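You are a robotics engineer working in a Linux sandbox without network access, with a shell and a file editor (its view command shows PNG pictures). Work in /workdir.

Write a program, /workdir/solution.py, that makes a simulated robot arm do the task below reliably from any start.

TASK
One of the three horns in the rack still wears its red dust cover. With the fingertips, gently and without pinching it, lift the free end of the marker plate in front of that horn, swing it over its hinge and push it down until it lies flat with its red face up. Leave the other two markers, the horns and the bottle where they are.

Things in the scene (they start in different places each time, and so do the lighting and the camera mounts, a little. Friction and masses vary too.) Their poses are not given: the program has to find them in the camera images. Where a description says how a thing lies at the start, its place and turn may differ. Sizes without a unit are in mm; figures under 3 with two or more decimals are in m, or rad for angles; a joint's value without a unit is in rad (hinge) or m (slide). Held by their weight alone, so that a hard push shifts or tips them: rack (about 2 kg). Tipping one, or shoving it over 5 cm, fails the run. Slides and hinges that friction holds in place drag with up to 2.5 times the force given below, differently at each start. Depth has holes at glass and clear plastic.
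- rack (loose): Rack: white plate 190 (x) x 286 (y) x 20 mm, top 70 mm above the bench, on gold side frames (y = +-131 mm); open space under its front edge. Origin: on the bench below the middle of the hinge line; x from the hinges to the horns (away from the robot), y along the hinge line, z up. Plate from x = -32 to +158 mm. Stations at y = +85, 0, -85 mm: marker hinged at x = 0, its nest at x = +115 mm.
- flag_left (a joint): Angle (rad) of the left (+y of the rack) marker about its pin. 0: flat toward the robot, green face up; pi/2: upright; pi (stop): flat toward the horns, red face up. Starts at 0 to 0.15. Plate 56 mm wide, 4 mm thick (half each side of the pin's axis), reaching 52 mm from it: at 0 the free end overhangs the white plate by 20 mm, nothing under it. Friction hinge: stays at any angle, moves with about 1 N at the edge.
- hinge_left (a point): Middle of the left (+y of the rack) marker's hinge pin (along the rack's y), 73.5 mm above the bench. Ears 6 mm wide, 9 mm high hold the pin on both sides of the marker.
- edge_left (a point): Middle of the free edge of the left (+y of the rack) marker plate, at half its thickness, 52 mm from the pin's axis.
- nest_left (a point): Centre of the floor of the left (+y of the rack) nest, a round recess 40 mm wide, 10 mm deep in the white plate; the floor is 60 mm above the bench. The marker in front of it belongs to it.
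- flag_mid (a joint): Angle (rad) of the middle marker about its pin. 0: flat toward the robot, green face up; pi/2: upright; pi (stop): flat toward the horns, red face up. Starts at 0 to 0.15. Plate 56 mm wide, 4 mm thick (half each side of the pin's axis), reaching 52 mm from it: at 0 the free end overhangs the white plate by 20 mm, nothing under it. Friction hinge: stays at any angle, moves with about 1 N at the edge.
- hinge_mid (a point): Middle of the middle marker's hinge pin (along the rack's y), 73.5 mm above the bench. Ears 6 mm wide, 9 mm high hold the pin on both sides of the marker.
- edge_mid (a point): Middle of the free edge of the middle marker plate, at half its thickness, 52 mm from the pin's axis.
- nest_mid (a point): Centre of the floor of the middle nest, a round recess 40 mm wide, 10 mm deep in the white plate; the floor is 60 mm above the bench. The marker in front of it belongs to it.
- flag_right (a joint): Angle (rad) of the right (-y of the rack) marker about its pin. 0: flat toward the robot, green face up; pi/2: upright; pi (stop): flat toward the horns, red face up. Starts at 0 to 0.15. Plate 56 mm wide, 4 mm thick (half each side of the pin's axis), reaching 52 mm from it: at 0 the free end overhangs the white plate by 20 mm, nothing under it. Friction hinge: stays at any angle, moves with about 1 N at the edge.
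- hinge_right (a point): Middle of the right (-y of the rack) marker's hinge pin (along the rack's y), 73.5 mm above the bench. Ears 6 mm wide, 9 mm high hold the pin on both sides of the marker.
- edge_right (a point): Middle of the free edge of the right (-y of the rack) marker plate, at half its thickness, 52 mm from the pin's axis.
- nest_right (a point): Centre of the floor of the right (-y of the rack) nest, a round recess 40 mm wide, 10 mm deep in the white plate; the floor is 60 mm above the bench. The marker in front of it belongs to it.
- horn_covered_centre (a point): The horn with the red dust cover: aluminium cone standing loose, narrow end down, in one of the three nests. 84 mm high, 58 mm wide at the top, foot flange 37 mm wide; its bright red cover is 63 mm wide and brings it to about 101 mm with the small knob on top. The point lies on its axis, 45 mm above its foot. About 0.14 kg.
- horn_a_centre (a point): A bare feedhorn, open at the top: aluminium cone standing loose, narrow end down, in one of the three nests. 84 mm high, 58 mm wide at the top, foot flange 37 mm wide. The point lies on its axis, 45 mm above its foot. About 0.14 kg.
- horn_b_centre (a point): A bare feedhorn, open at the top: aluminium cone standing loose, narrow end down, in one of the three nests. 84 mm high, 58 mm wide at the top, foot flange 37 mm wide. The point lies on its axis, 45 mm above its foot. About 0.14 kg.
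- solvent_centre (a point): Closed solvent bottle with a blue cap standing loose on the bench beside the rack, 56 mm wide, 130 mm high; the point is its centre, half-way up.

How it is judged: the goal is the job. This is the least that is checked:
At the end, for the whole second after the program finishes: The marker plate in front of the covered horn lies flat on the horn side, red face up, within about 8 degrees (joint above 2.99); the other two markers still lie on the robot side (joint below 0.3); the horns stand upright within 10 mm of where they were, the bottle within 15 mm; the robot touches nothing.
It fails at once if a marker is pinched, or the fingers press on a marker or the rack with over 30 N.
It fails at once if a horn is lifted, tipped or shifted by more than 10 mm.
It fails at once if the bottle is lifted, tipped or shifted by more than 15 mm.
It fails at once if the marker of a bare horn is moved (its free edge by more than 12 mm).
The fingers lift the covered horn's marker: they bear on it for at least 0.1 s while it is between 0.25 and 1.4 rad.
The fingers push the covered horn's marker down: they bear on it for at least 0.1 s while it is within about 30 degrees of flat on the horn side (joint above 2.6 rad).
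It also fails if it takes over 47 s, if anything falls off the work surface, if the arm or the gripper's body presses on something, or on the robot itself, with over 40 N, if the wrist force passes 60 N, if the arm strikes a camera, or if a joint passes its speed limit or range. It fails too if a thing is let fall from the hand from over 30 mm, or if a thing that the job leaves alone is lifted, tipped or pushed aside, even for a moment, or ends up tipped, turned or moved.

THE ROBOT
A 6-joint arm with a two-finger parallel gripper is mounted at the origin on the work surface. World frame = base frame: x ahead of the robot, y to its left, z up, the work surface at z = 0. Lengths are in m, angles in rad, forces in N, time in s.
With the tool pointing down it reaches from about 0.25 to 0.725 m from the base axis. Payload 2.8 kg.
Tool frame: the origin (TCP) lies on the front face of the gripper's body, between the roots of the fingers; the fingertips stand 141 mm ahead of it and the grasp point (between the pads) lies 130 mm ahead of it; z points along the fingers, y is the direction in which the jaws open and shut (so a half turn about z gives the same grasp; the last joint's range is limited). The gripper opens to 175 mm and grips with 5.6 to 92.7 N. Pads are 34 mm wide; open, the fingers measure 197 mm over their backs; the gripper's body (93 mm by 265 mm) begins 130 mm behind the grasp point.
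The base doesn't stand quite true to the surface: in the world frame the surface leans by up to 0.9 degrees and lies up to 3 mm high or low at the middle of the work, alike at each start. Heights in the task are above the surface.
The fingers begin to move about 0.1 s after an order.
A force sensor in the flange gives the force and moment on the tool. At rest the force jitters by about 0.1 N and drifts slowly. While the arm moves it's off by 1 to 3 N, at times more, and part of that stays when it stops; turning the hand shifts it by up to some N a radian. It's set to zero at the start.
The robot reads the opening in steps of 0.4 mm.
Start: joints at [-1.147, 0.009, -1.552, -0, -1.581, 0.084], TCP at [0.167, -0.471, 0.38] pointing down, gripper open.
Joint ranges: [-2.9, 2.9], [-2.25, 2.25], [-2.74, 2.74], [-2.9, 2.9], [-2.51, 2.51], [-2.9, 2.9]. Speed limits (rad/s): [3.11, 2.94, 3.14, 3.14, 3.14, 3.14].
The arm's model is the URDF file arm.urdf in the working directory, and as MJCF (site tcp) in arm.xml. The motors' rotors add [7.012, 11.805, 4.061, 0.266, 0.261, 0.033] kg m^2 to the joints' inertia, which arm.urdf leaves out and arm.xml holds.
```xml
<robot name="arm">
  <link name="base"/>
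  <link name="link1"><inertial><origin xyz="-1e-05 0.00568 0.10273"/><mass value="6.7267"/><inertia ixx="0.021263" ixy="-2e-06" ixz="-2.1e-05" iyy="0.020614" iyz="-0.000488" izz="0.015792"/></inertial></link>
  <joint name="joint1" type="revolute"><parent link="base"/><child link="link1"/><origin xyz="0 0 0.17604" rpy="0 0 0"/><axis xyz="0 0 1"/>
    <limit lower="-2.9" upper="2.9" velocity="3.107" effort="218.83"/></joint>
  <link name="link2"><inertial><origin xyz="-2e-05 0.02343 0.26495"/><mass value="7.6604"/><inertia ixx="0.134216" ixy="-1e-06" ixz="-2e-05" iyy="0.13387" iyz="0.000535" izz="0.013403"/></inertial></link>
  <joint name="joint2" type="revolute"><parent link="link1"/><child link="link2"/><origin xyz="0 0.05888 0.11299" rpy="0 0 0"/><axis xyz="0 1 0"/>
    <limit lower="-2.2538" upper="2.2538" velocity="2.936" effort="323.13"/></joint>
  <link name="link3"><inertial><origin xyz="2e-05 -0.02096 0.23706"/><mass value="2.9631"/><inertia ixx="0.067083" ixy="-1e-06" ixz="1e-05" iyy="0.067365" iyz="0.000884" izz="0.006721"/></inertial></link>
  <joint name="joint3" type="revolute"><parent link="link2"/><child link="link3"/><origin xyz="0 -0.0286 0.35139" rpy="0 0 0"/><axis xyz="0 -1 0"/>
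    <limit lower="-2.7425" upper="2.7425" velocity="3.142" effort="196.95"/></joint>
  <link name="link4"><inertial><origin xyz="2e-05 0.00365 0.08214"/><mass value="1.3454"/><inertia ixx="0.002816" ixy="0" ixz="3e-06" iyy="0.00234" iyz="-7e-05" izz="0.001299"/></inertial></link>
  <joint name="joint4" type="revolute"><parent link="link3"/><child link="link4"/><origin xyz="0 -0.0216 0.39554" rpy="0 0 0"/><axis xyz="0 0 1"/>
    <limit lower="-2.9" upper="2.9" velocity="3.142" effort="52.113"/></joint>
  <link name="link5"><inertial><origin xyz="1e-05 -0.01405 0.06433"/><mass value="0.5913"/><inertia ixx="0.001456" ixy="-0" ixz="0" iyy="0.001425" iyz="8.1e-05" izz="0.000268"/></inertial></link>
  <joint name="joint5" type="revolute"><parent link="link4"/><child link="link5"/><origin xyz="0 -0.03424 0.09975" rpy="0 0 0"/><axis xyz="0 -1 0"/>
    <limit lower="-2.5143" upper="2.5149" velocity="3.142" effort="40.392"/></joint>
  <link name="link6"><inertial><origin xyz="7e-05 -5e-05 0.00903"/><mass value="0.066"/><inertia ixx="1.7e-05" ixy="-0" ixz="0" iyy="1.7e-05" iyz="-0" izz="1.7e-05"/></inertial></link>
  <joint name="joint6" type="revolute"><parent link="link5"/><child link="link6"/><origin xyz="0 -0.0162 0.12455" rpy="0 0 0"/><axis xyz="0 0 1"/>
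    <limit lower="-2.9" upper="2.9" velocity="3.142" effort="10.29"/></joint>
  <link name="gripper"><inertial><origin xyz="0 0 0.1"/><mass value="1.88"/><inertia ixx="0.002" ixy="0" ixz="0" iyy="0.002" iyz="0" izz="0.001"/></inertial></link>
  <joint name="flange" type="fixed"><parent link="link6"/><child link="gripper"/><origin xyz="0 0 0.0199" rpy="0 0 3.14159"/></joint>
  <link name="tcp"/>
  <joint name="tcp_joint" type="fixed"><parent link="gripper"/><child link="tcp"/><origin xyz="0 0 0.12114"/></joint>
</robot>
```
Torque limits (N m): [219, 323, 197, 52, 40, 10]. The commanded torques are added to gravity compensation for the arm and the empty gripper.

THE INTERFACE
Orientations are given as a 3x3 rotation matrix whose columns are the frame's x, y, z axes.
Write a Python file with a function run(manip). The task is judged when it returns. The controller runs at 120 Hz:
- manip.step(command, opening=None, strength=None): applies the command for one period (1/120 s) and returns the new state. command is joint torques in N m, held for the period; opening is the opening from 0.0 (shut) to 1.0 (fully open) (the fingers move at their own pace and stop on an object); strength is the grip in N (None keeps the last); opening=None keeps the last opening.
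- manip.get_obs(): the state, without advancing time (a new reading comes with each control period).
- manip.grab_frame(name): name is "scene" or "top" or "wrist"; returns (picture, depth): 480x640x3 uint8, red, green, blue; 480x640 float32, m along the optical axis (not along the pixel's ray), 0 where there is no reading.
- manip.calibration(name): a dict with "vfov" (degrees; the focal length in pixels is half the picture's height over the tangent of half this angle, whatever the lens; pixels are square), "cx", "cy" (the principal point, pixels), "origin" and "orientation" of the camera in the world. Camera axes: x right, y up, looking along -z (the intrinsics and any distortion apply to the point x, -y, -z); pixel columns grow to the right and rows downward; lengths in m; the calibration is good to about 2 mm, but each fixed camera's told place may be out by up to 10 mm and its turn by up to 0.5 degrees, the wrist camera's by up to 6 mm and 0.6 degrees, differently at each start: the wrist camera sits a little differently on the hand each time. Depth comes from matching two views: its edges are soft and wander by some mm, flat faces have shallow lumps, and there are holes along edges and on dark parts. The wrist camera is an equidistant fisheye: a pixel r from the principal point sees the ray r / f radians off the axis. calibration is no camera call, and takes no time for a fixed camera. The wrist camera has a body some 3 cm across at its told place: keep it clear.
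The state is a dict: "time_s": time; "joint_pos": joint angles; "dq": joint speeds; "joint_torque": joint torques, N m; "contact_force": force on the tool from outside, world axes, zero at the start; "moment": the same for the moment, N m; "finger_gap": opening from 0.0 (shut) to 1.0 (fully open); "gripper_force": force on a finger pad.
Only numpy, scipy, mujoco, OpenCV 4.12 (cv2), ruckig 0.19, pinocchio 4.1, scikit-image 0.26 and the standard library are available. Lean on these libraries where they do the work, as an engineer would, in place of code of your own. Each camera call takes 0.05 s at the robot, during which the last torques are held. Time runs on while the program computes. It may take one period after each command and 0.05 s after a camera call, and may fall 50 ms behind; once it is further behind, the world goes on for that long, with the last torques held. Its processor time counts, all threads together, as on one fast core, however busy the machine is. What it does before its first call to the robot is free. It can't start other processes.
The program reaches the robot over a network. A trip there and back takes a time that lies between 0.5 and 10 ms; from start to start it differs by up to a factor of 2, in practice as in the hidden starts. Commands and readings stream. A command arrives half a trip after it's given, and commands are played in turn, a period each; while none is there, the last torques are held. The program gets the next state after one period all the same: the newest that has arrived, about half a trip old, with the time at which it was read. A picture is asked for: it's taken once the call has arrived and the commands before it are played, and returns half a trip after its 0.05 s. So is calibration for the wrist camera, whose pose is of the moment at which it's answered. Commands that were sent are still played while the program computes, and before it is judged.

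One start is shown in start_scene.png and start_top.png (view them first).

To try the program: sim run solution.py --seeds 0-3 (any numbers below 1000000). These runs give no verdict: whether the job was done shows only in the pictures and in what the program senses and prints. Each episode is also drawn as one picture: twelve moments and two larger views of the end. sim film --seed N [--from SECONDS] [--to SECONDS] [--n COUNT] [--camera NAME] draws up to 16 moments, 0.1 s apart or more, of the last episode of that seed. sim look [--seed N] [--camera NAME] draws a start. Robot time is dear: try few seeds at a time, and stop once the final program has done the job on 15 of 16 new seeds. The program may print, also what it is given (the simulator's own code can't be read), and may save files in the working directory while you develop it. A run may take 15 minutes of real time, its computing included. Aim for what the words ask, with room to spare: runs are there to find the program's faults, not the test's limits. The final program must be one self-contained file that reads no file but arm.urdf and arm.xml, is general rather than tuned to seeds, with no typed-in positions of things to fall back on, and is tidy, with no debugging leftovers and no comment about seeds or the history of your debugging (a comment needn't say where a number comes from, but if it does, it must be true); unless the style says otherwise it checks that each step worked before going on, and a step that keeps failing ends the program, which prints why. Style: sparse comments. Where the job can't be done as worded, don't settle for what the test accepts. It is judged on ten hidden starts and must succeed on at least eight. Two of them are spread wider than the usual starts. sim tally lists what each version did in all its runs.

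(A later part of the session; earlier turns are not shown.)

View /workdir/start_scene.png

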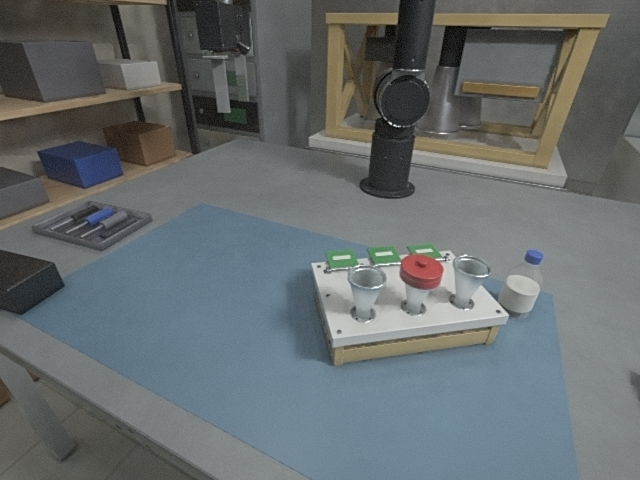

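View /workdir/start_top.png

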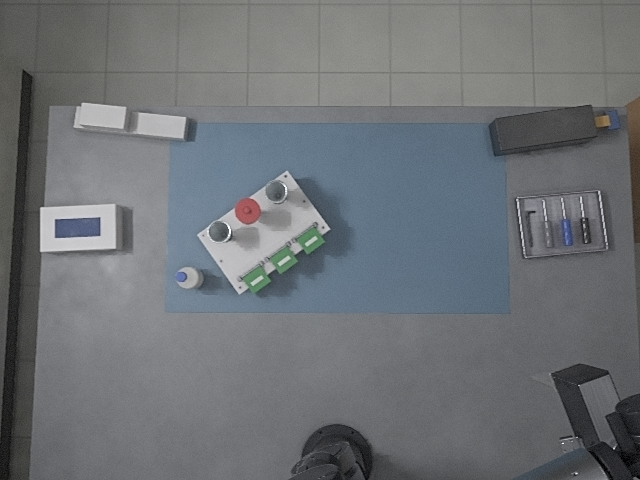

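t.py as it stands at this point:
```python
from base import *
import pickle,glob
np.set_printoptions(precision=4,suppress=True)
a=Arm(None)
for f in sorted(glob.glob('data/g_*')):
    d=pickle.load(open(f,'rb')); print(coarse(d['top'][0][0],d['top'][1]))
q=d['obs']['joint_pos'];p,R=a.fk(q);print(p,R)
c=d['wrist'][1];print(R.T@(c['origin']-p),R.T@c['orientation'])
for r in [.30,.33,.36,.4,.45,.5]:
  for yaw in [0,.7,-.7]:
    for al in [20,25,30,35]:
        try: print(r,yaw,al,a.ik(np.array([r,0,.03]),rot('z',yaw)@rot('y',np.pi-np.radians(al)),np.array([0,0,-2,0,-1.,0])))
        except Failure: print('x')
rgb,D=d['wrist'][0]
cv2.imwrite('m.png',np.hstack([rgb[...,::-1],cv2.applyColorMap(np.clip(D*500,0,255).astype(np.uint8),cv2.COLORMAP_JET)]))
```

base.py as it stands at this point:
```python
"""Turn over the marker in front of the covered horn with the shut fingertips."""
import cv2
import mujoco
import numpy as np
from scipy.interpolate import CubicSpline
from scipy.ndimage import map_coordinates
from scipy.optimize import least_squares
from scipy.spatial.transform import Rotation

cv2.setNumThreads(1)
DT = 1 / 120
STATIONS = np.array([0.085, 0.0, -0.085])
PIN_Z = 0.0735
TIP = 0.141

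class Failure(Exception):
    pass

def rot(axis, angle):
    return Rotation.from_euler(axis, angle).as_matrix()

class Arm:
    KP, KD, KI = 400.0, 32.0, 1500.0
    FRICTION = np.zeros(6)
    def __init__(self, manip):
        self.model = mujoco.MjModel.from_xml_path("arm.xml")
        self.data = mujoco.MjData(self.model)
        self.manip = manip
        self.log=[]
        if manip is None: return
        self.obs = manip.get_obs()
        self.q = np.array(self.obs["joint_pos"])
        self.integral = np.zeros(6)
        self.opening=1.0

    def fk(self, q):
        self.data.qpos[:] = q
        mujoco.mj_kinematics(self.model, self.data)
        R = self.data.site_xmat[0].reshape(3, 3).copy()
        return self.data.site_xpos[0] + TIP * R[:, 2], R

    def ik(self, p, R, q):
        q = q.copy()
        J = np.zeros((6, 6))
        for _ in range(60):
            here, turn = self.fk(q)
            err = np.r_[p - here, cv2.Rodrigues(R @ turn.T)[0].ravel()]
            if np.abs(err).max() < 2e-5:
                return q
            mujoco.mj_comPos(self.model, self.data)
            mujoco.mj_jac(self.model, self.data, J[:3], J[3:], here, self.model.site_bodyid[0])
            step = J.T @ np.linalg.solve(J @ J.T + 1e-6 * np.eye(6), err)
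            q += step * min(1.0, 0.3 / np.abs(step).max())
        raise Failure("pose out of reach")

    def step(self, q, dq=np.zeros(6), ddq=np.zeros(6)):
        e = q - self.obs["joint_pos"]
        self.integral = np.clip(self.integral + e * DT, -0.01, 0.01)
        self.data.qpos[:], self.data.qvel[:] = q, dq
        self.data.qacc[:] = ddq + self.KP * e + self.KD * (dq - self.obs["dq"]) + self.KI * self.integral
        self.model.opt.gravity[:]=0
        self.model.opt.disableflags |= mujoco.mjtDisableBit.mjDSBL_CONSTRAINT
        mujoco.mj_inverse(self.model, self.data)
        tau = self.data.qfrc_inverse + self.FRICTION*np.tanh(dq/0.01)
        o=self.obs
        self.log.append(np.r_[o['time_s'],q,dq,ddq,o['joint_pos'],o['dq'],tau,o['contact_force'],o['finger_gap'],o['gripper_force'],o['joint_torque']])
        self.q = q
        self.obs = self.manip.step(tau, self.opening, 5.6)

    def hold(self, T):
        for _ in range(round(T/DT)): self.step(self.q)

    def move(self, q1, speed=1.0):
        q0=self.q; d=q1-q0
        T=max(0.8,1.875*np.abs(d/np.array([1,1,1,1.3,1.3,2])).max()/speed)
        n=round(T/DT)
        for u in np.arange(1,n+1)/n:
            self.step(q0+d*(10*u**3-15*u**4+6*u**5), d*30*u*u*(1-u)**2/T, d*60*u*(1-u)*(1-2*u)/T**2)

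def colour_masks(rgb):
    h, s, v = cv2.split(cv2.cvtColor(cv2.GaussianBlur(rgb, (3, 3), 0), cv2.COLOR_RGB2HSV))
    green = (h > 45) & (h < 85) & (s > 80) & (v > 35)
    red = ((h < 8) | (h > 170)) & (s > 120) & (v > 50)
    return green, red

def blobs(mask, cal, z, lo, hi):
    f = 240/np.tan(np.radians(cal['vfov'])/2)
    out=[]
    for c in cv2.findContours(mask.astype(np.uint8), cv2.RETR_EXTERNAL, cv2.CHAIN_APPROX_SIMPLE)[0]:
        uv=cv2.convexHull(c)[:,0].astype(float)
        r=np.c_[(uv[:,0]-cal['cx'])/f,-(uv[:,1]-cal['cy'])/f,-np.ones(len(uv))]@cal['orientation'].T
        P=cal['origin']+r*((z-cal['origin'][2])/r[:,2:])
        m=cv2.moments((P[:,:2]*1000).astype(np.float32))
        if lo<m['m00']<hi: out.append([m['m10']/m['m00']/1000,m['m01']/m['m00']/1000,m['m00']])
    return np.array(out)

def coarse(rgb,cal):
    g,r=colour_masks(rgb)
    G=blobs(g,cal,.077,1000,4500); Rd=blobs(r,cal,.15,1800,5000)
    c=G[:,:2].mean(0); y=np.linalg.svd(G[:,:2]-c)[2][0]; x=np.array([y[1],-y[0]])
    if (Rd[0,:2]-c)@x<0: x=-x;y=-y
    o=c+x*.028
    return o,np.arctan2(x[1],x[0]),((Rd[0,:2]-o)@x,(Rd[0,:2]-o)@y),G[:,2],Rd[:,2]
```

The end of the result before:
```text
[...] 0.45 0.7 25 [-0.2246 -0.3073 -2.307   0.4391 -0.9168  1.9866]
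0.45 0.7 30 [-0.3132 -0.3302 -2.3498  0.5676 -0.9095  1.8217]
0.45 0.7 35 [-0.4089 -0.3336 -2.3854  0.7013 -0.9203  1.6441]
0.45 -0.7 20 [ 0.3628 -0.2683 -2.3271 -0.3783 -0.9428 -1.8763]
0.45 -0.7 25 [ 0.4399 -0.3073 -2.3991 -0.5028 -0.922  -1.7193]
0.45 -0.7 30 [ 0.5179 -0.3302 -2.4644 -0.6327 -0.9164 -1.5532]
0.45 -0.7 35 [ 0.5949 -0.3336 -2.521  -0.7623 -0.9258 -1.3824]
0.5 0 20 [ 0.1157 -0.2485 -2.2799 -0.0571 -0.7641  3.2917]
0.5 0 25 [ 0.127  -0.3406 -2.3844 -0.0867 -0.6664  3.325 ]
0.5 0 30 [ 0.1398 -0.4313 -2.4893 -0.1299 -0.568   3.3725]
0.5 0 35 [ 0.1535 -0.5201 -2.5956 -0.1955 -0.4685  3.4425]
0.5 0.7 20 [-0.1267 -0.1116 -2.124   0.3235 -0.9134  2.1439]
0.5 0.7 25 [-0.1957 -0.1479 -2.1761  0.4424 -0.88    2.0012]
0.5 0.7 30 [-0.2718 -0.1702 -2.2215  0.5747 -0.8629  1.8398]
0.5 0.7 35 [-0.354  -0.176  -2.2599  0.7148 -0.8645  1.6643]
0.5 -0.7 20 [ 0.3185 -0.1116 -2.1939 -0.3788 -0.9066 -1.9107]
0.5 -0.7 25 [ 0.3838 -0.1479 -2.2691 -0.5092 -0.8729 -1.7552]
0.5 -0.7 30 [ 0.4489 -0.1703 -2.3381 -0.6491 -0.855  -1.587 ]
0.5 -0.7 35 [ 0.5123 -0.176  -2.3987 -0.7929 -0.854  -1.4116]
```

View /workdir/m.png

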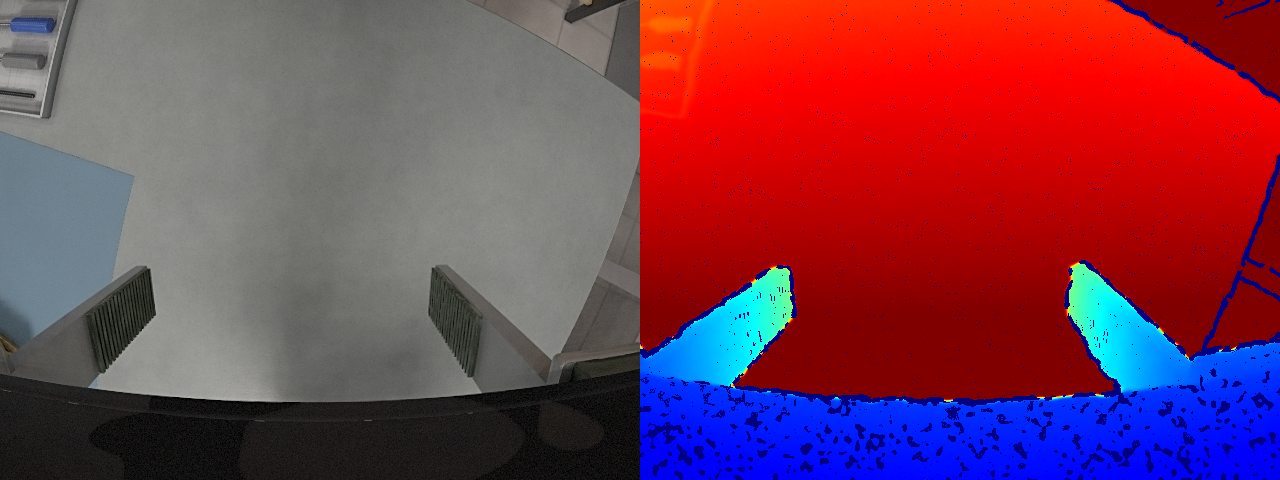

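```bash
cd /workdir; sed -i 's/(s > 80) \& (v > 35)/(s > 60) \& (v > 30)/' base.py
for s in $(seq 10 39); do sim look --seed $s --camera top; done >looks.txt
cat > t.py <<'E'
from base import *
import pickle,glob
np.set_printoptions(precision=3,suppress=True)
cal=pickle.load(open(sorted(glob.glob('data/g_*'))[0],'rb'))['top'][1]
cal['origin']=np.array([.43,.036,1.437]);cal['orientation']=rot('y',-.096)@rot('z',-np.pi/2)
L=[(s,l.split()[1]) for s,l in zip(range(10,40),open('looks.txt'))]+[(i,f'pics/look_{i}.png') for i in range(1,7)]+[(-1,'start_top.png')]
for s,f in L:
    o,yaw,r,G,R=coarse(cv2.imread(f)[...,::-1].copy(),cal)
    h=o+r[1]*np.array([-np.sin(yaw),np.cos(yaw)])
    print(s,o,'r %.3f rh %.3f yaw %.2f rel %.2f'%(np.hypot(*o),np.hypot(*h),yaw,yaw-np.arctan2(o[1],o[0])),np.array(r),G.round(),R.round())
E
python t.py
cat base.py > c1.py; cat >> c1.py <<'E'
import pickle,time
def run(m):
    a=Arm(m); a.opening=0.0
    top=(m.grab_frame('top'),m.calibration('top'))
    o,yaw,r,_,_=coarse(top[0][0],top[1]); Rr=rot('z',yaw); O=np.r_[o,0]
    V=[]
    for p,tz,al in [((0.05,-0.03,.23),np.pi/2,0),((0.05,0.03,.23),-np.pi/2,0),((-.06,r[1],.16),0,.35),((-.08,r[1],.11),0,.35)]:
        a.move(a.ik(O+Rr@p,Rr@rot('z',tz)@rot('y',-al)@rot('x',np.pi),np.array([0,0,-2,0,-1.,-tz])))
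        a.hold(.4)
        V.append((m.grab_frame('wrist'),m.calibration('wrist'),m.get_obs())); a.obs=m.get_obs()
    a.move(a.ik(O+Rr@[-.08,0,.3],rot('x',np.pi),a.q))
    S=[]
    for tz in [.4,.4+np.pi/2]:
        a.move(a.ik(np.array([.68,.12,.22]),rot('z',tz)@rot('x',np.pi),a.q));a.hold(.3)
        S.append((m.grab_frame('scene'),m.calibration('scene'),m.get_obs())); a.obs=m.get_obs()
    pickle.dump(dict(top=top,V=V,S=S,log=np.array(a.log)),open('data/c_%d.pkl'%(o[0]*1000),'wb'))
E
sim run c1.py --seeds 1-2; ls data pics | tail -60; python -c "import matplotlib"
```

```text
10 [ 0.594 -0.117] r 0.605 rh 0.606 yaw -0.04 rel 0.16 [ 0.113 -0.001] [2511. 2379. 2439.] [2337.]
11 [ 0.564 -0.034] r 0.565 rh 0.521 yaw -0.69 rel -0.63 [ 0.114 -0.084] [2533. 2587. 2545.] [2144.]
12 [0.536 0.168] r 0.562 rh 0.587 yaw 0.06 rel -0.24 [0.115 0.082] [2726. 2825. 2697.] [1893.]
13 [0.589 0.083] r 0.595 rh 0.606 yaw 0.08 rel -0.06 [0.115 0.085] [2526. 2623. 2722.] [1945.]
14 [0.596 0.047] r 0.598 rh 0.598 yaw 0.46 rel 0.38 [0.115 0.   ] [2928. 2902. 2722.] [2342.]
seed 1: ran (15.8 s)
  peaks (forces smoothed over 0.04 s; joint_speed as a share of its limit): {'wrist_N': 2.96, 'joint_speed': 0.64}
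seed 2: ran (15.37 s)
  peaks (forces smoothed over 0.04 s; joint_speed as a share of its limit): {'wrist_N': 2.48, 'joint_speed': 0.64}
seed 1 drawn, picture: /workdir/pics/film_6_1.png
seed 2 drawn, picture: /workdir/pics/film_6_2.png
2 run
data:
c_516.pkl
c_609.pkl
g_1799187854578.pkl
g_1799187854596.pkl
g_1799187854618.pkl
g_1799187856114.pkl

pics:
film_6_1.png
film_6_2.png
look_1.png
look_10.png
look_11.png
look_12.png
look_13.png
look_14.png
look_15.png
look_16.png
look_17.png
look_18.png
look_19.png
look_2.png
look_20.png
look_21.png
look_22.png
look_23.png
look_24.png
look_25.png
look_26.png
look_27.png
look_28.png
look_29.png
look_3.png
look_30.png
look_31.png
look_32.png
look_33.png
look_34.png
look_35.png
look_36.png
look_37.png
look_4.png
look_5.png
look_6.png
look_7.png
look_8.png
look_9.png
Traceback (most recent call last):
  File "/workdir/t.py", line 8, in <module>
    o,yaw,r,G,R=coarse(cv2.imread(f)[...,::-1].copy(),cal)
                ~~~~~~^^^^^^^^^^^^^^^^^^^^^^^^^^^^^^^^^^^^
  File "/workdir/base.py", line 101, in coarse
    if (Rd[0,:2]-c)@x<0: x=-x;y=-y
        ~~^^^^^^
IndexError: too many indices for array: array is 1-dimensional, but 2 were indexed
Traceback (most recent call last):
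  File "<string>", line 1, in <module>
    import matplotlib
ModuleNotFoundError: No module named 'matplotlib'
```

```bash
cd /workdir; sed -i 's/(s > 120)/(s > 90)/; s/.15,1800,5000/.15,1200,5000/' base.py; python t.py
cat > t2.py <<'E'
from base import *
import pickle,glob
np.set_printoptions(precision=4,suppress=True,linewidth=150)
d=pickle.load(open('data/c_516.pkl','rb'))
I=[v[0][0][...,::-1] for v in d['V']+d['S']]
cv2.imwrite('m.png',np.vstack([np.hstack(I[:3]),np.hstack(I[3:])]))
L=d['log']
for r in L[::30]: print('%.2f'%r[0],(r[1:7]-r[19:25])*1000//.1/10,r[7:13].round(2),r[31:37].round(1),r[37:42].round(2))
E
python t2.py
```

View /workdir/m.png

View /workdir/pics/film_6_2.png

```text
10 [ 0.594 -0.117] r 0.605 rh 0.606 yaw -0.04 rel 0.16 [ 0.113 -0.001] [2511. 2379. 2439.] [2788.]
11 [ 0.564 -0.034] r 0.565 rh 0.521 yaw -0.69 rel -0.63 [ 0.114 -0.083] [2533. 2587. 2545.] [2620.]
12 [0.536 0.168] r 0.562 rh 0.587 yaw 0.06 rel -0.24 [0.116 0.083] [2726. 2825. 2697.] [2620.]
13 [0.589 0.083] r 0.595 rh 0.606 yaw 0.08 rel -0.06 [0.115 0.085] [2526. 2623. 2722.] [2617.]
14 [0.596 0.047] r 0.598 rh 0.598 yaw 0.46 rel 0.38 [ 0.115 -0.001] [2928. 2902. 2722.] [2822.]
15 [0.57  0.118] r 0.582 rh 0.583 yaw -0.55 rel -0.75 [0.116 0.   ] [2485. 2503.] [2401.]
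16 [0.511 0.014] r 0.511 rh 0.510 yaw 0.13 rel 0.10 [0.115 0.086] [2654. 2654. 2715.] [2667.]
17 [ 0.516 -0.11 ] r 0.528 rh 0.514 yaw -0.45 rel -0.24 [ 0.116 -0.086] [2603. 2579. 2566.] [2804.]
18 [0.602 0.129] r 0.616 rh 0.581 yaw -0.27 rel -0.48 [ 0.114 -0.083] [2625. 2563. 2604.] [2630.]
19 [0.525 0.179] r 0.555 rh 0.594 yaw -0.10 rel -0.43 [0.116 0.083] [2462. 2540. 2638.] [2550.]
20 [ 0.494 -0.06 ] r 0.498 rh 0.497 yaw -0.22 rel -0.10 [ 0.115 -0.002] [2146. 2441. 2614.] [2741.]
21 [0.541 0.123] r 0.555 rh 0.512 yaw -0.35 rel -0.58 [ 0.118 -0.089] [2860. 2691. 2482.] [2500.]
22 [ 0.56  -0.148] r 0.579 rh 0.579 yaw -0.30 rel -0.04 [0.119 0.001] [2937. 2869. 2807.] [2896.]
23 [ 0.572 -0.038] r 0.573 rh 0.553 yaw -0.38 rel -0.31 [ 0.113 -0.084] [2633. 2673. 2672.] [2359.]
24 [0.548 0.057] r 0.551 rh 0.568 yaw -0.02 rel -0.12 [0.117 0.086] [2623. 2607. 2528.] [2713.]
25 [ 0.506 -0.157] r 0.530 rh 0.530 yaw -0.15 rel 0.16 [0.115 0.001] [2661. 2594. 2681.] [2404.]
26 [ 0.581 -0.059] r 0.584 rh 0.575 yaw -0.28 rel -0.18 [ 0.114 -0.085] [2449. 2529. 2528.] [2713.]
27 [ 0.52  -0.055] r 0.523 rh 0.543 yaw -0.27 rel -0.16 [0.115 0.084] [2762. 2768. 2688.] [2684.]
28 [ 0.584 -0.001] r 0.584 rh 0.555 yaw -0.43 rel -0.43 [ 0.114 -0.083] [2925. 2888. 2850.] [2639.]
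29 [ 0.56  -0.005] r 0.560 rh 0.576 yaw 0.10 rel 0.11 [ 0.118 -0.085] [2812. 2988. 2913.] [2886.]
30 [ 0.525 -0.071] r 0.530 rh 0.535 yaw -0.12 rel 0.02 [0.119 0.086] [2570. 2841. 2793.] [2737.]
31 [ 0.525 -0.09 ] r 0.533 rh 0.557 yaw 0.04 rel 0.21 [ 0.115 -0.085] [2362. 2387. 2337.] [2803.]
32 [ 0.564 -0.008] r 0.564 rh 0.564 yaw -0.06 rel -0.04 [0.116 0.   ] [2800. 2809. 2745.] [2897.]
33 [0.587 0.008] r 0.587 rh 0.594 yaw 0.02 rel 0.01 [ 0.118 -0.086] [2654. 2615. 2604.] [2833.]
34 [0.46  0.123] r 0.476 rh 0.476 yaw 0.10 rel -0.16 [ 0.115 -0.002] [2315. 2490. 2425.] [2547.]
35 [0.479 0.049] r 0.482 rh 0.489 yaw 0.10 rel 0.00 [0.119 0.087] [2432. 2402. 2517.] [2566.]
36 [ 0.504 -0.015] r 0.504 rh 0.527 yaw 0.16 rel 0.19 [ 0.116 -0.086] [2888. 2822. 2696.] [2574.]
37 [ 0.539 -0.022] r 0.539 rh 0.539 yaw 0.34 rel 0.38 [0.118 0.   ] [2805. 2950. 2868.] [2917.]
38 [0.574 0.006] r 0.574 rh 0.582 yaw -0.01 rel -0.02 [0.115 0.085] [2744. 2968. 2804.] [2532.]
39 [0.58  0.053] r 0.582 rh 0.582 yaw -0.18 rel -0.27 [0.115 0.   ] [2746. 2774. 2776.] [2729.]
1 [0.612 0.018] r 0.612 rh 0.599 yaw 0.26 rel 0.23 [0.115 0.083] [2663. 2600. 2622.] [2812.]
2 [ 0.503 -0.111] r 0.515 rh 0.515 yaw -0.09 rel 0.13 [ 0.115 -0.   ] [2751. 2732. 2702.] [2692.]
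3 [0.506 0.008] r 0.506 rh 0.519 yaw 0.10 rel 0.08 [ 0.114 -0.083] [2780. 2817. 2886.] [2666.]
4 [ 0.575 -0.005] r 0.575 rh 0.592 yaw -0.14 rel -0.13 [0.115 0.085] [2328. 2412. 2483.] [2709.]
5 [0.515 0.145] r 0.535 rh 0.534 yaw -0.40 rel -0.68 [ 0.117 -0.001] [2654. 2696. 2673.] [2810.]
6 [0.585 0.007] r 0.585 rh 0.585 yaw -0.19 rel -0.21 [ 0.117 -0.001] [2448. 2333. 2497.] [2690.]
-1 [0.545 0.144] r 0.564 rh 0.564 yaw 0.63 rel 0.38 [ 0.116 -0.001] [2533. 2467. 2652.] [2364.]
0.00 [ 0.   0.   0.  -0.1 -0.1 -0.1] [ 0.  0.  0. -0. -0. -0.] [ 0.9  0.8 -0.1  0.  -0.  -0. ] [0. 0. 0. 1. 0.]
0.31 [  1.8   1.8   2.7   0.   -0.2 -24. ] [ 0.25  0.07  0.07 -0.   -0.   -0.47] [22.4 18.2  8.8  0.7  0.3 -0.6] [-2.34 -0.61 -0.99  0.86  0.  ]
0.56 [  0.8   0.6   0.9   0.   -0.9 -19.6] [ 0.67  0.18  0.18 -0.   -0.   -1.26] [24.1 16.9  7.5  0.8 -0.  -0.8] [-1.13  0.47  0.33  0.5   0.  ]
0.81 [  0.4   0.2   0.3  -0.1  -2.1 -17.3] [ 0.96  0.25  0.26 -0.   -0.01 -1.8 ] [17.4 12.9  7.3  0.6 -0.6 -0.9] [-0.18 -0.75  2.88  0.14  0.  ]
1.06 [  0.1   0.    0.2  -0.1  -3.6 -20.8] [ 0.96  0.25  0.26 -0.   -0.01 -1.81] [ 7.2  9.5  5.6  0.3 -1.3 -0.8] [-0.55 -0.06  0.72  0.    0.  ]
1.31 [ -0.3   0.    0.   -0.2  -4.8 -13.7] [ 0.68  0.18  0.18 -0.   -0.   -1.28] [-1.9  6.2  4.4 -0.1 -1.9 -0.6] [-0.04  0.76 -0.87  0.    0.  ]
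1.56 [-0.5 -0.2 -0.1 -0.2 -1.2  0.2] [ 0.26  0.07  0.07 -0.   -0.   -0.49] [-4.3  5.7  4.6 -0.2 -1.6 -0.3] [-1.13  3.6  -0.71  0.    0.  ]
1.81 [-0.3 -0.1 -0.1 -0.2 -0.2  9.1] [ 0.  0.  0. -0. -0. -0.] [ 6.7  9.9  6.   0.1 -1.5 -0.3] [-1.88  0.86 -0.51  0.    0.  ]
2.06 [-0.5 -0.1 -0.1 -0.2 -0.2  9. ] [0. 0. 0. 0. 0. 0.] [ 5.8 10.6  5.7  0.1 -1.5 -0.2] [-1.93  0.76 -0.51  0.    0.  ]
2.38 [-0.5 -0.1 -0.1 -0.2 -0.2  9.7] [ 0.   -0.   -0.   -0.    0.    0.02] [ 5.4 10.1  5.8  0.  -1.6 -0. ] [-2.08  0.85 -0.5   0.    0.  ]
2.63 [ 0.3 -0.4 -0.5 -0.2 -0.1 29.5] [ 0.01 -0.   -0.   -0.    0.    0.3 ] [ 8.1  7.   4.5  0.1 -1.6  0.5] [-1.63  0.09 -0.02  0.    0.  ]
2.88 [ 0.  -1.5 -1.7 -0.2  0.3 16.7] [ 0.02 -0.01 -0.01 -0.    0.    0.77] [ 8.1 -5.6  0.2  0.1 -1.5  0.6] [-2.4   1.5  -0.42  0.    0.  ]
3.13 [ 0.  -2.1 -3.7 -0.2  2.  10.9] [ 0.04 -0.01 -0.01 -0.    0.    1.27] [  7.9 -12.5  -7.2   0.2  -1.4   0.7] [-1.09  1.07  0.59  0.    0.  ]
3.38 [ 0.  -0.6 -1.4 -0.2  2.5 15.6] [ 0.05 -0.01 -0.02 -0.    0.    1.68] [  8.5 -12.8  -5.7   0.1  -1.    0.8] [-1.08  0.8   0.25  0.    0.  ]
3.63 [ 0.  -0.2 -0.4 -0.2  3.1 21.5] [ 0.06 -0.02 -0.02 -0.    0.    1.94] [  7.3 -10.9  -5.6   0.1  -0.5   0.9] [-0.69  0.57 -0.1   0.    0.  ]
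3.88 [ 0.  -0.1 -0.2 -0.2  3.8 23.7] [ 0.06 -0.02 -0.02 -0.    0.    1.99] [  7.9 -11.2  -5.9   0.1   0.1   0.9] [-0.4   1.28  0.64  0.    0.  ]
4.13 [-0.1 -0.1 -0.2 -0.2  4.5 22. ] [ 0.06 -0.01 -0.02 -0.    0.    1.83] [  6.6 -11.1  -5.9   0.    0.8   0.8] [-0.35 -0.35 -0.2   0.    0.  ]
4.38 [-0.1 -0.1 -0.2 -0.2  5.  16.5] [ 0.05 -0.01 -0.01 -0.    0.    1.49] [  6.5 -10.7  -6.2   0.    1.6   0.7] [-0.37 -0.41 -0.04  0.    0.  ]
4.63 [-0.1  0.  -0.1 -0.2  2.1  8.3] [ 0.03 -0.01 -0.01 -0.    0.    1.02] [  7.3 -11.1  -6.    0.    1.5   0.5] [-0.16 -0.95  0.89  0.    0.  ]
4.88 [-0.1 -0.1  0.  -0.2  0.4 -1.1] [ 0.02 -0.   -0.   -0.    0.    0.52] [  6.1 -12.4  -5.7  -0.1   1.5   0.4] [ 0.59 -1.32  0.45  0.    0.  ]
5.13 [-0.1  0.  -0.1 -0.2  0.  -7. ] [ 0.   -0.   -0.   -0.    0.    0.13] [  6.8 -10.5  -6.   -0.    1.5   0.3] [-0.42 -1.28 -0.22  0.    0.  ]
5.38 [ 0.  -0.1  0.  -0.2  0.  -6.4] [0. 0. 0. 0. 0. 0.] [  7.1 -11.8  -5.8  -0.1   1.5   0.3] [-0.52 -1.26  0.02  0.    0.  ]
5.63 [ 0.   0.   0.  -0.2  0.  -6.4] [0. 0. 0. 0. 0. 0.] [  7.1 -10.9  -5.7  -0.1   1.5   0.2] [-0.65 -1.12  0.34  0.    0.  ]
5.96 [ -0.7  -0.3  -0.4   0.2   0.3 -17. ] [-0.01 -0.09 -0.1   0.01  0.06 -0.21] [ -0.7 -27.4 -12.2  -0.2   1.6  -0.4] [-0.25 -0.67  0.14  0.    0.  ]
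6.21 [ -2.9  -0.3  -0.5   4.9   1.  -33.7] [-0.07 -0.46 -0.54  0.03  0.31 -1.11] [ -9.4 -34.7 -15.4   0.9   1.8  -0.8] [0.7  0.07 0.02 0.   0.  ]
6.46 [ -1.1  -0.5  -0.6   7.7   1.3 -21.8] [-0.12 -0.77 -0.91  0.05  0.52 -1.86] [ -7.9 -25.  -13.1   1.8   1.9  -0.9] [0.86 0.51 0.95 0.   0.  ]
6.71 [ -0.4  -0.2  -0.3   1.9   0.9 -23.6] [-0.12 -0.8  -0.95  0.06  0.55 -1.94] [-7.2 -8.  -6.5  1.7  1.9 -0.8] [ 1.71  0.8  -0.83  0.    0.  ]
6.96 [ -0.1   0.2   0.2   0.4  -0.2 -15.5] [-0.08 -0.53 -0.63  0.04  0.36 -1.29] [-6.1  5.9 -0.   1.7  1.7 -0.6] [-0.33  0.98  0.3   0.    0.  ]
7.21 [ 0.1  0.4  0.5  0.  -1.1  1.3] [-0.02 -0.15 -0.18  0.01  0.1  -0.36] [-6.9  4.9  1.   1.6  1.6 -0.3] [-0.81  1.27  0.41  0.    0.  ]
7.46 [ 0.   0.3  0.4 -0.1 -1.1  9.3] [0. 0. 0. 0. 0. 0.] [ -7.6 -10.6  -6.1   1.6   1.5  -0.3] [-0.19  1.81  0.37  0.    0.  ]
7.71 [ 0.   0.3  0.5 -0.1 -1.1  9.3] [0. 0. 0. 0. 0. 0.] [-6.6 -9.1 -5.1  1.7  1.4 -0.2] [-0.39  1.65  0.28  0.    0.  ]
8.03 [-0.2 -0.2 -0.5  0.2  0.9  8.5] [-0.01 -0.04 -0.12  0.01  0.08 -0.01] [ -7.7 -14.7 -12.7   1.8   1.7  -0.1] [0.04 1.5  1.56 0.   0.  ]
8.28 [-0.1 -0.1 -0.2 -0.2  0.9  1.7] [-0.02 -0.09 -0.3   0.01  0.21 -0.03] [ -7.7 -10.2  -5.9   1.7   1.7  -0.1] [-0.63  0.95  0.76  0.    0.  ]
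8.53 [-0.1 -0.1 -0.1  0.   0.  -4.8] [-0.01 -0.03 -0.1   0.    0.07 -0.01] [-7.2 -6.4 -0.7  1.6  1.6 -0.2] [-0.4   1.2  -0.12  0.    0.  ]
8.78 [ 0.  -0.1  0.1  0.  -0.5 -5.5] [0. 0. 0. 0. 0. 0.] [ -7.1 -11.   -5.5   1.7   1.6  -0.3] [-0.16  0.62  0.22  0.    0.  ]
9.03 [ 0.  -0.1  0.2  0.  -0.5 -5.4] [0. 0. 0. 0. 0. 0.] [ -7.6 -10.6  -5.6   1.7   1.5  -0.3] [-0.2   0.64  0.31  0.    0.  ]
9.36 [  1.1   3.7   5.9  -1.5 -17.1  -1.2] [ 0.01  0.14  0.26 -0.02 -0.25 -0.  ] [ 1.  27.1 18.3  1.3 -2.8 -0.3] [ 0.1   1.43 -0.02  0.    0.  ]
9.61 [  3.    1.5   2.3 -11.6 -11.6   0.3] [ 0.04  0.42  0.79 -0.06 -0.74 -0.01] [ 7.7 24.4 16.2 -1.2 -2.3 -0.3] [-0.32 -0.14 -1.33  0.    0.  ]
9.86 [  1.    0.5   0.7 -10.5  -3.4   0.1] [ 0.06  0.53  1.   -0.08 -0.94 -0.02] [ 7.7 12.8  7.6 -1.7 -2.1 -0.3] [ 0.4   1.05 -0.89  0.    0.  ]
10.11 [ 0.1  0.  -0.1 -2.1  0.2  0. ] [ 0.04  0.39  0.72 -0.05 -0.68 -0.01] [ 6.4  0.7 -1.2 -1.6 -1.6 -0.3] [0.27 0.29 0.47 0.   0.  ]
10.36 [-0.1 -0.2 -0.5 -0.4  1.8  0. ] [ 0.01  0.1   0.2  -0.01 -0.18 -0.  ] [ 6.6 -0.4 -2.2 -1.6 -1.2 -0.3] [0.12 0.56 0.73 0.   0.  ]
10.61 [ 0.1  0.  -0.3 -0.1  1.9  0.1] [ 0.03  0.05  0.04 -0.    0.    0.  ] [13.6 28.7 10.8 -1.5 -1.1 -0.3] [-1.05  0.19 -0.87  0.    0.  ]
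10.86 [ 0.  -0.1 -0.2  0.   6.3  0.7] [ 0.32  0.55  0.51 -0.    0.04  0.01] [19.2 45.3 15.8 -1.2  0.7 -0.3] [-2.58 -0.47  1.16  0.    0.  ]
11.11 [ 0.1  0.2  0.2  0.  10.8  2.6] [ 0.56  0.97  0.9  -0.    0.06  0.01] [15.  27.5 10.6 -1.2  1.6 -0.2] [-3.38  0.36  1.62  0.    0.  ]
11.36 [-0.1  0.1  0.3 -0.1  2.9  5. ] [ 0.51  0.88  0.83 -0.    0.06  0.01] [ 3.4 -0.7  2.5 -1.6  1.1 -0.2] [-0.05  0.34 -0.98  0.    0.  ]
11.61 [-0.3 -0.2 -0.2 -0.1  0.9  6.6] [ 0.22  0.37  0.35 -0.    0.02  0.  ] [ -3.1 -16.6  -0.7  -2.    1.1  -0.1] [ 0.2   3.4  -1.35  0.    0.  ]
11.86 [-0.2 -0.2 -0.4 -0.1  0.2  6.9] [ 0.  0.  0. -0.  0.  0.] [ 8.5 14.5  6.4 -1.5  1.6  0. ] [-0.31  0.89  0.23  0.    0.  ]
12.11 [-0.4 -0.5 -0.6 -0.1  0.   6.9] [0. 0. 0. 0. 0. 0.] [ 6.  11.1  4.9 -1.6  1.5  0.1] [-0.3   1.09  0.35  0.    0.  ]
12.43 [ -0.4  -0.5  -0.6  -0.1   0.  -20.1] [ 0.    0.    0.    0.   -0.   -0.44] [ 5.2  8.1  4.3 -1.7  1.5 -0.6] [-0.39  1.28  0.26  0.    0.  ]
12.68 [ -0.4  -0.5  -0.6  -0.1   0.  -28.9] [ 0.    0.    0.    0.   -0.   -1.44] [ 4.3  5.   3.5 -1.7  1.4 -0.9] [-1.47  0.99  0.69  0.    0.  ]
12.93 [ -0.4  -0.5  -0.6  -0.1   0.  -22.1] [ 0.    0.    0.    0.   -0.   -1.99] [ 2.5  2.9  3.1 -1.8  1.4 -0.9] [-2.17  1.21  0.16  0.    0.  ]
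13.18 [ -0.4  -0.5  -0.6  -0.1   0.  -20.3] [ 0.    0.    0.    0.   -0.   -1.68] [ 1.6  1.2  1.6 -1.8  1.4 -0.7] [-2.03  0.73 -0.04  0.    0.  ]
13.43 [-0.4 -0.5 -0.6 -0.1  0.  -5.8] [ 0.    0.    0.    0.   -0.   -0.74] [-0.  -1.2  1.3 -1.9  1.4 -0.4] [-2.49  0.16 -0.03  0.    0.  ]
13.68 [-0.4 -0.5 -0.6  1.2  0.   9.2] [ 0.    0.    0.    0.   -0.   -0.01] [-0.9 -5.2  0.4 -1.7  1.3 -0.3] [-1.5   0.73 -0.06  0.    0.  ]
13.93 [-0.4 -0.5 -0.6  1.2  0.   9.5] [0. 0. 0. 0. 0. 0.] [-1.5 -6.8 -0.3 -1.5  1.3 -0.2] [-1.39  0.98 -0.29  0.    0.  ]
```

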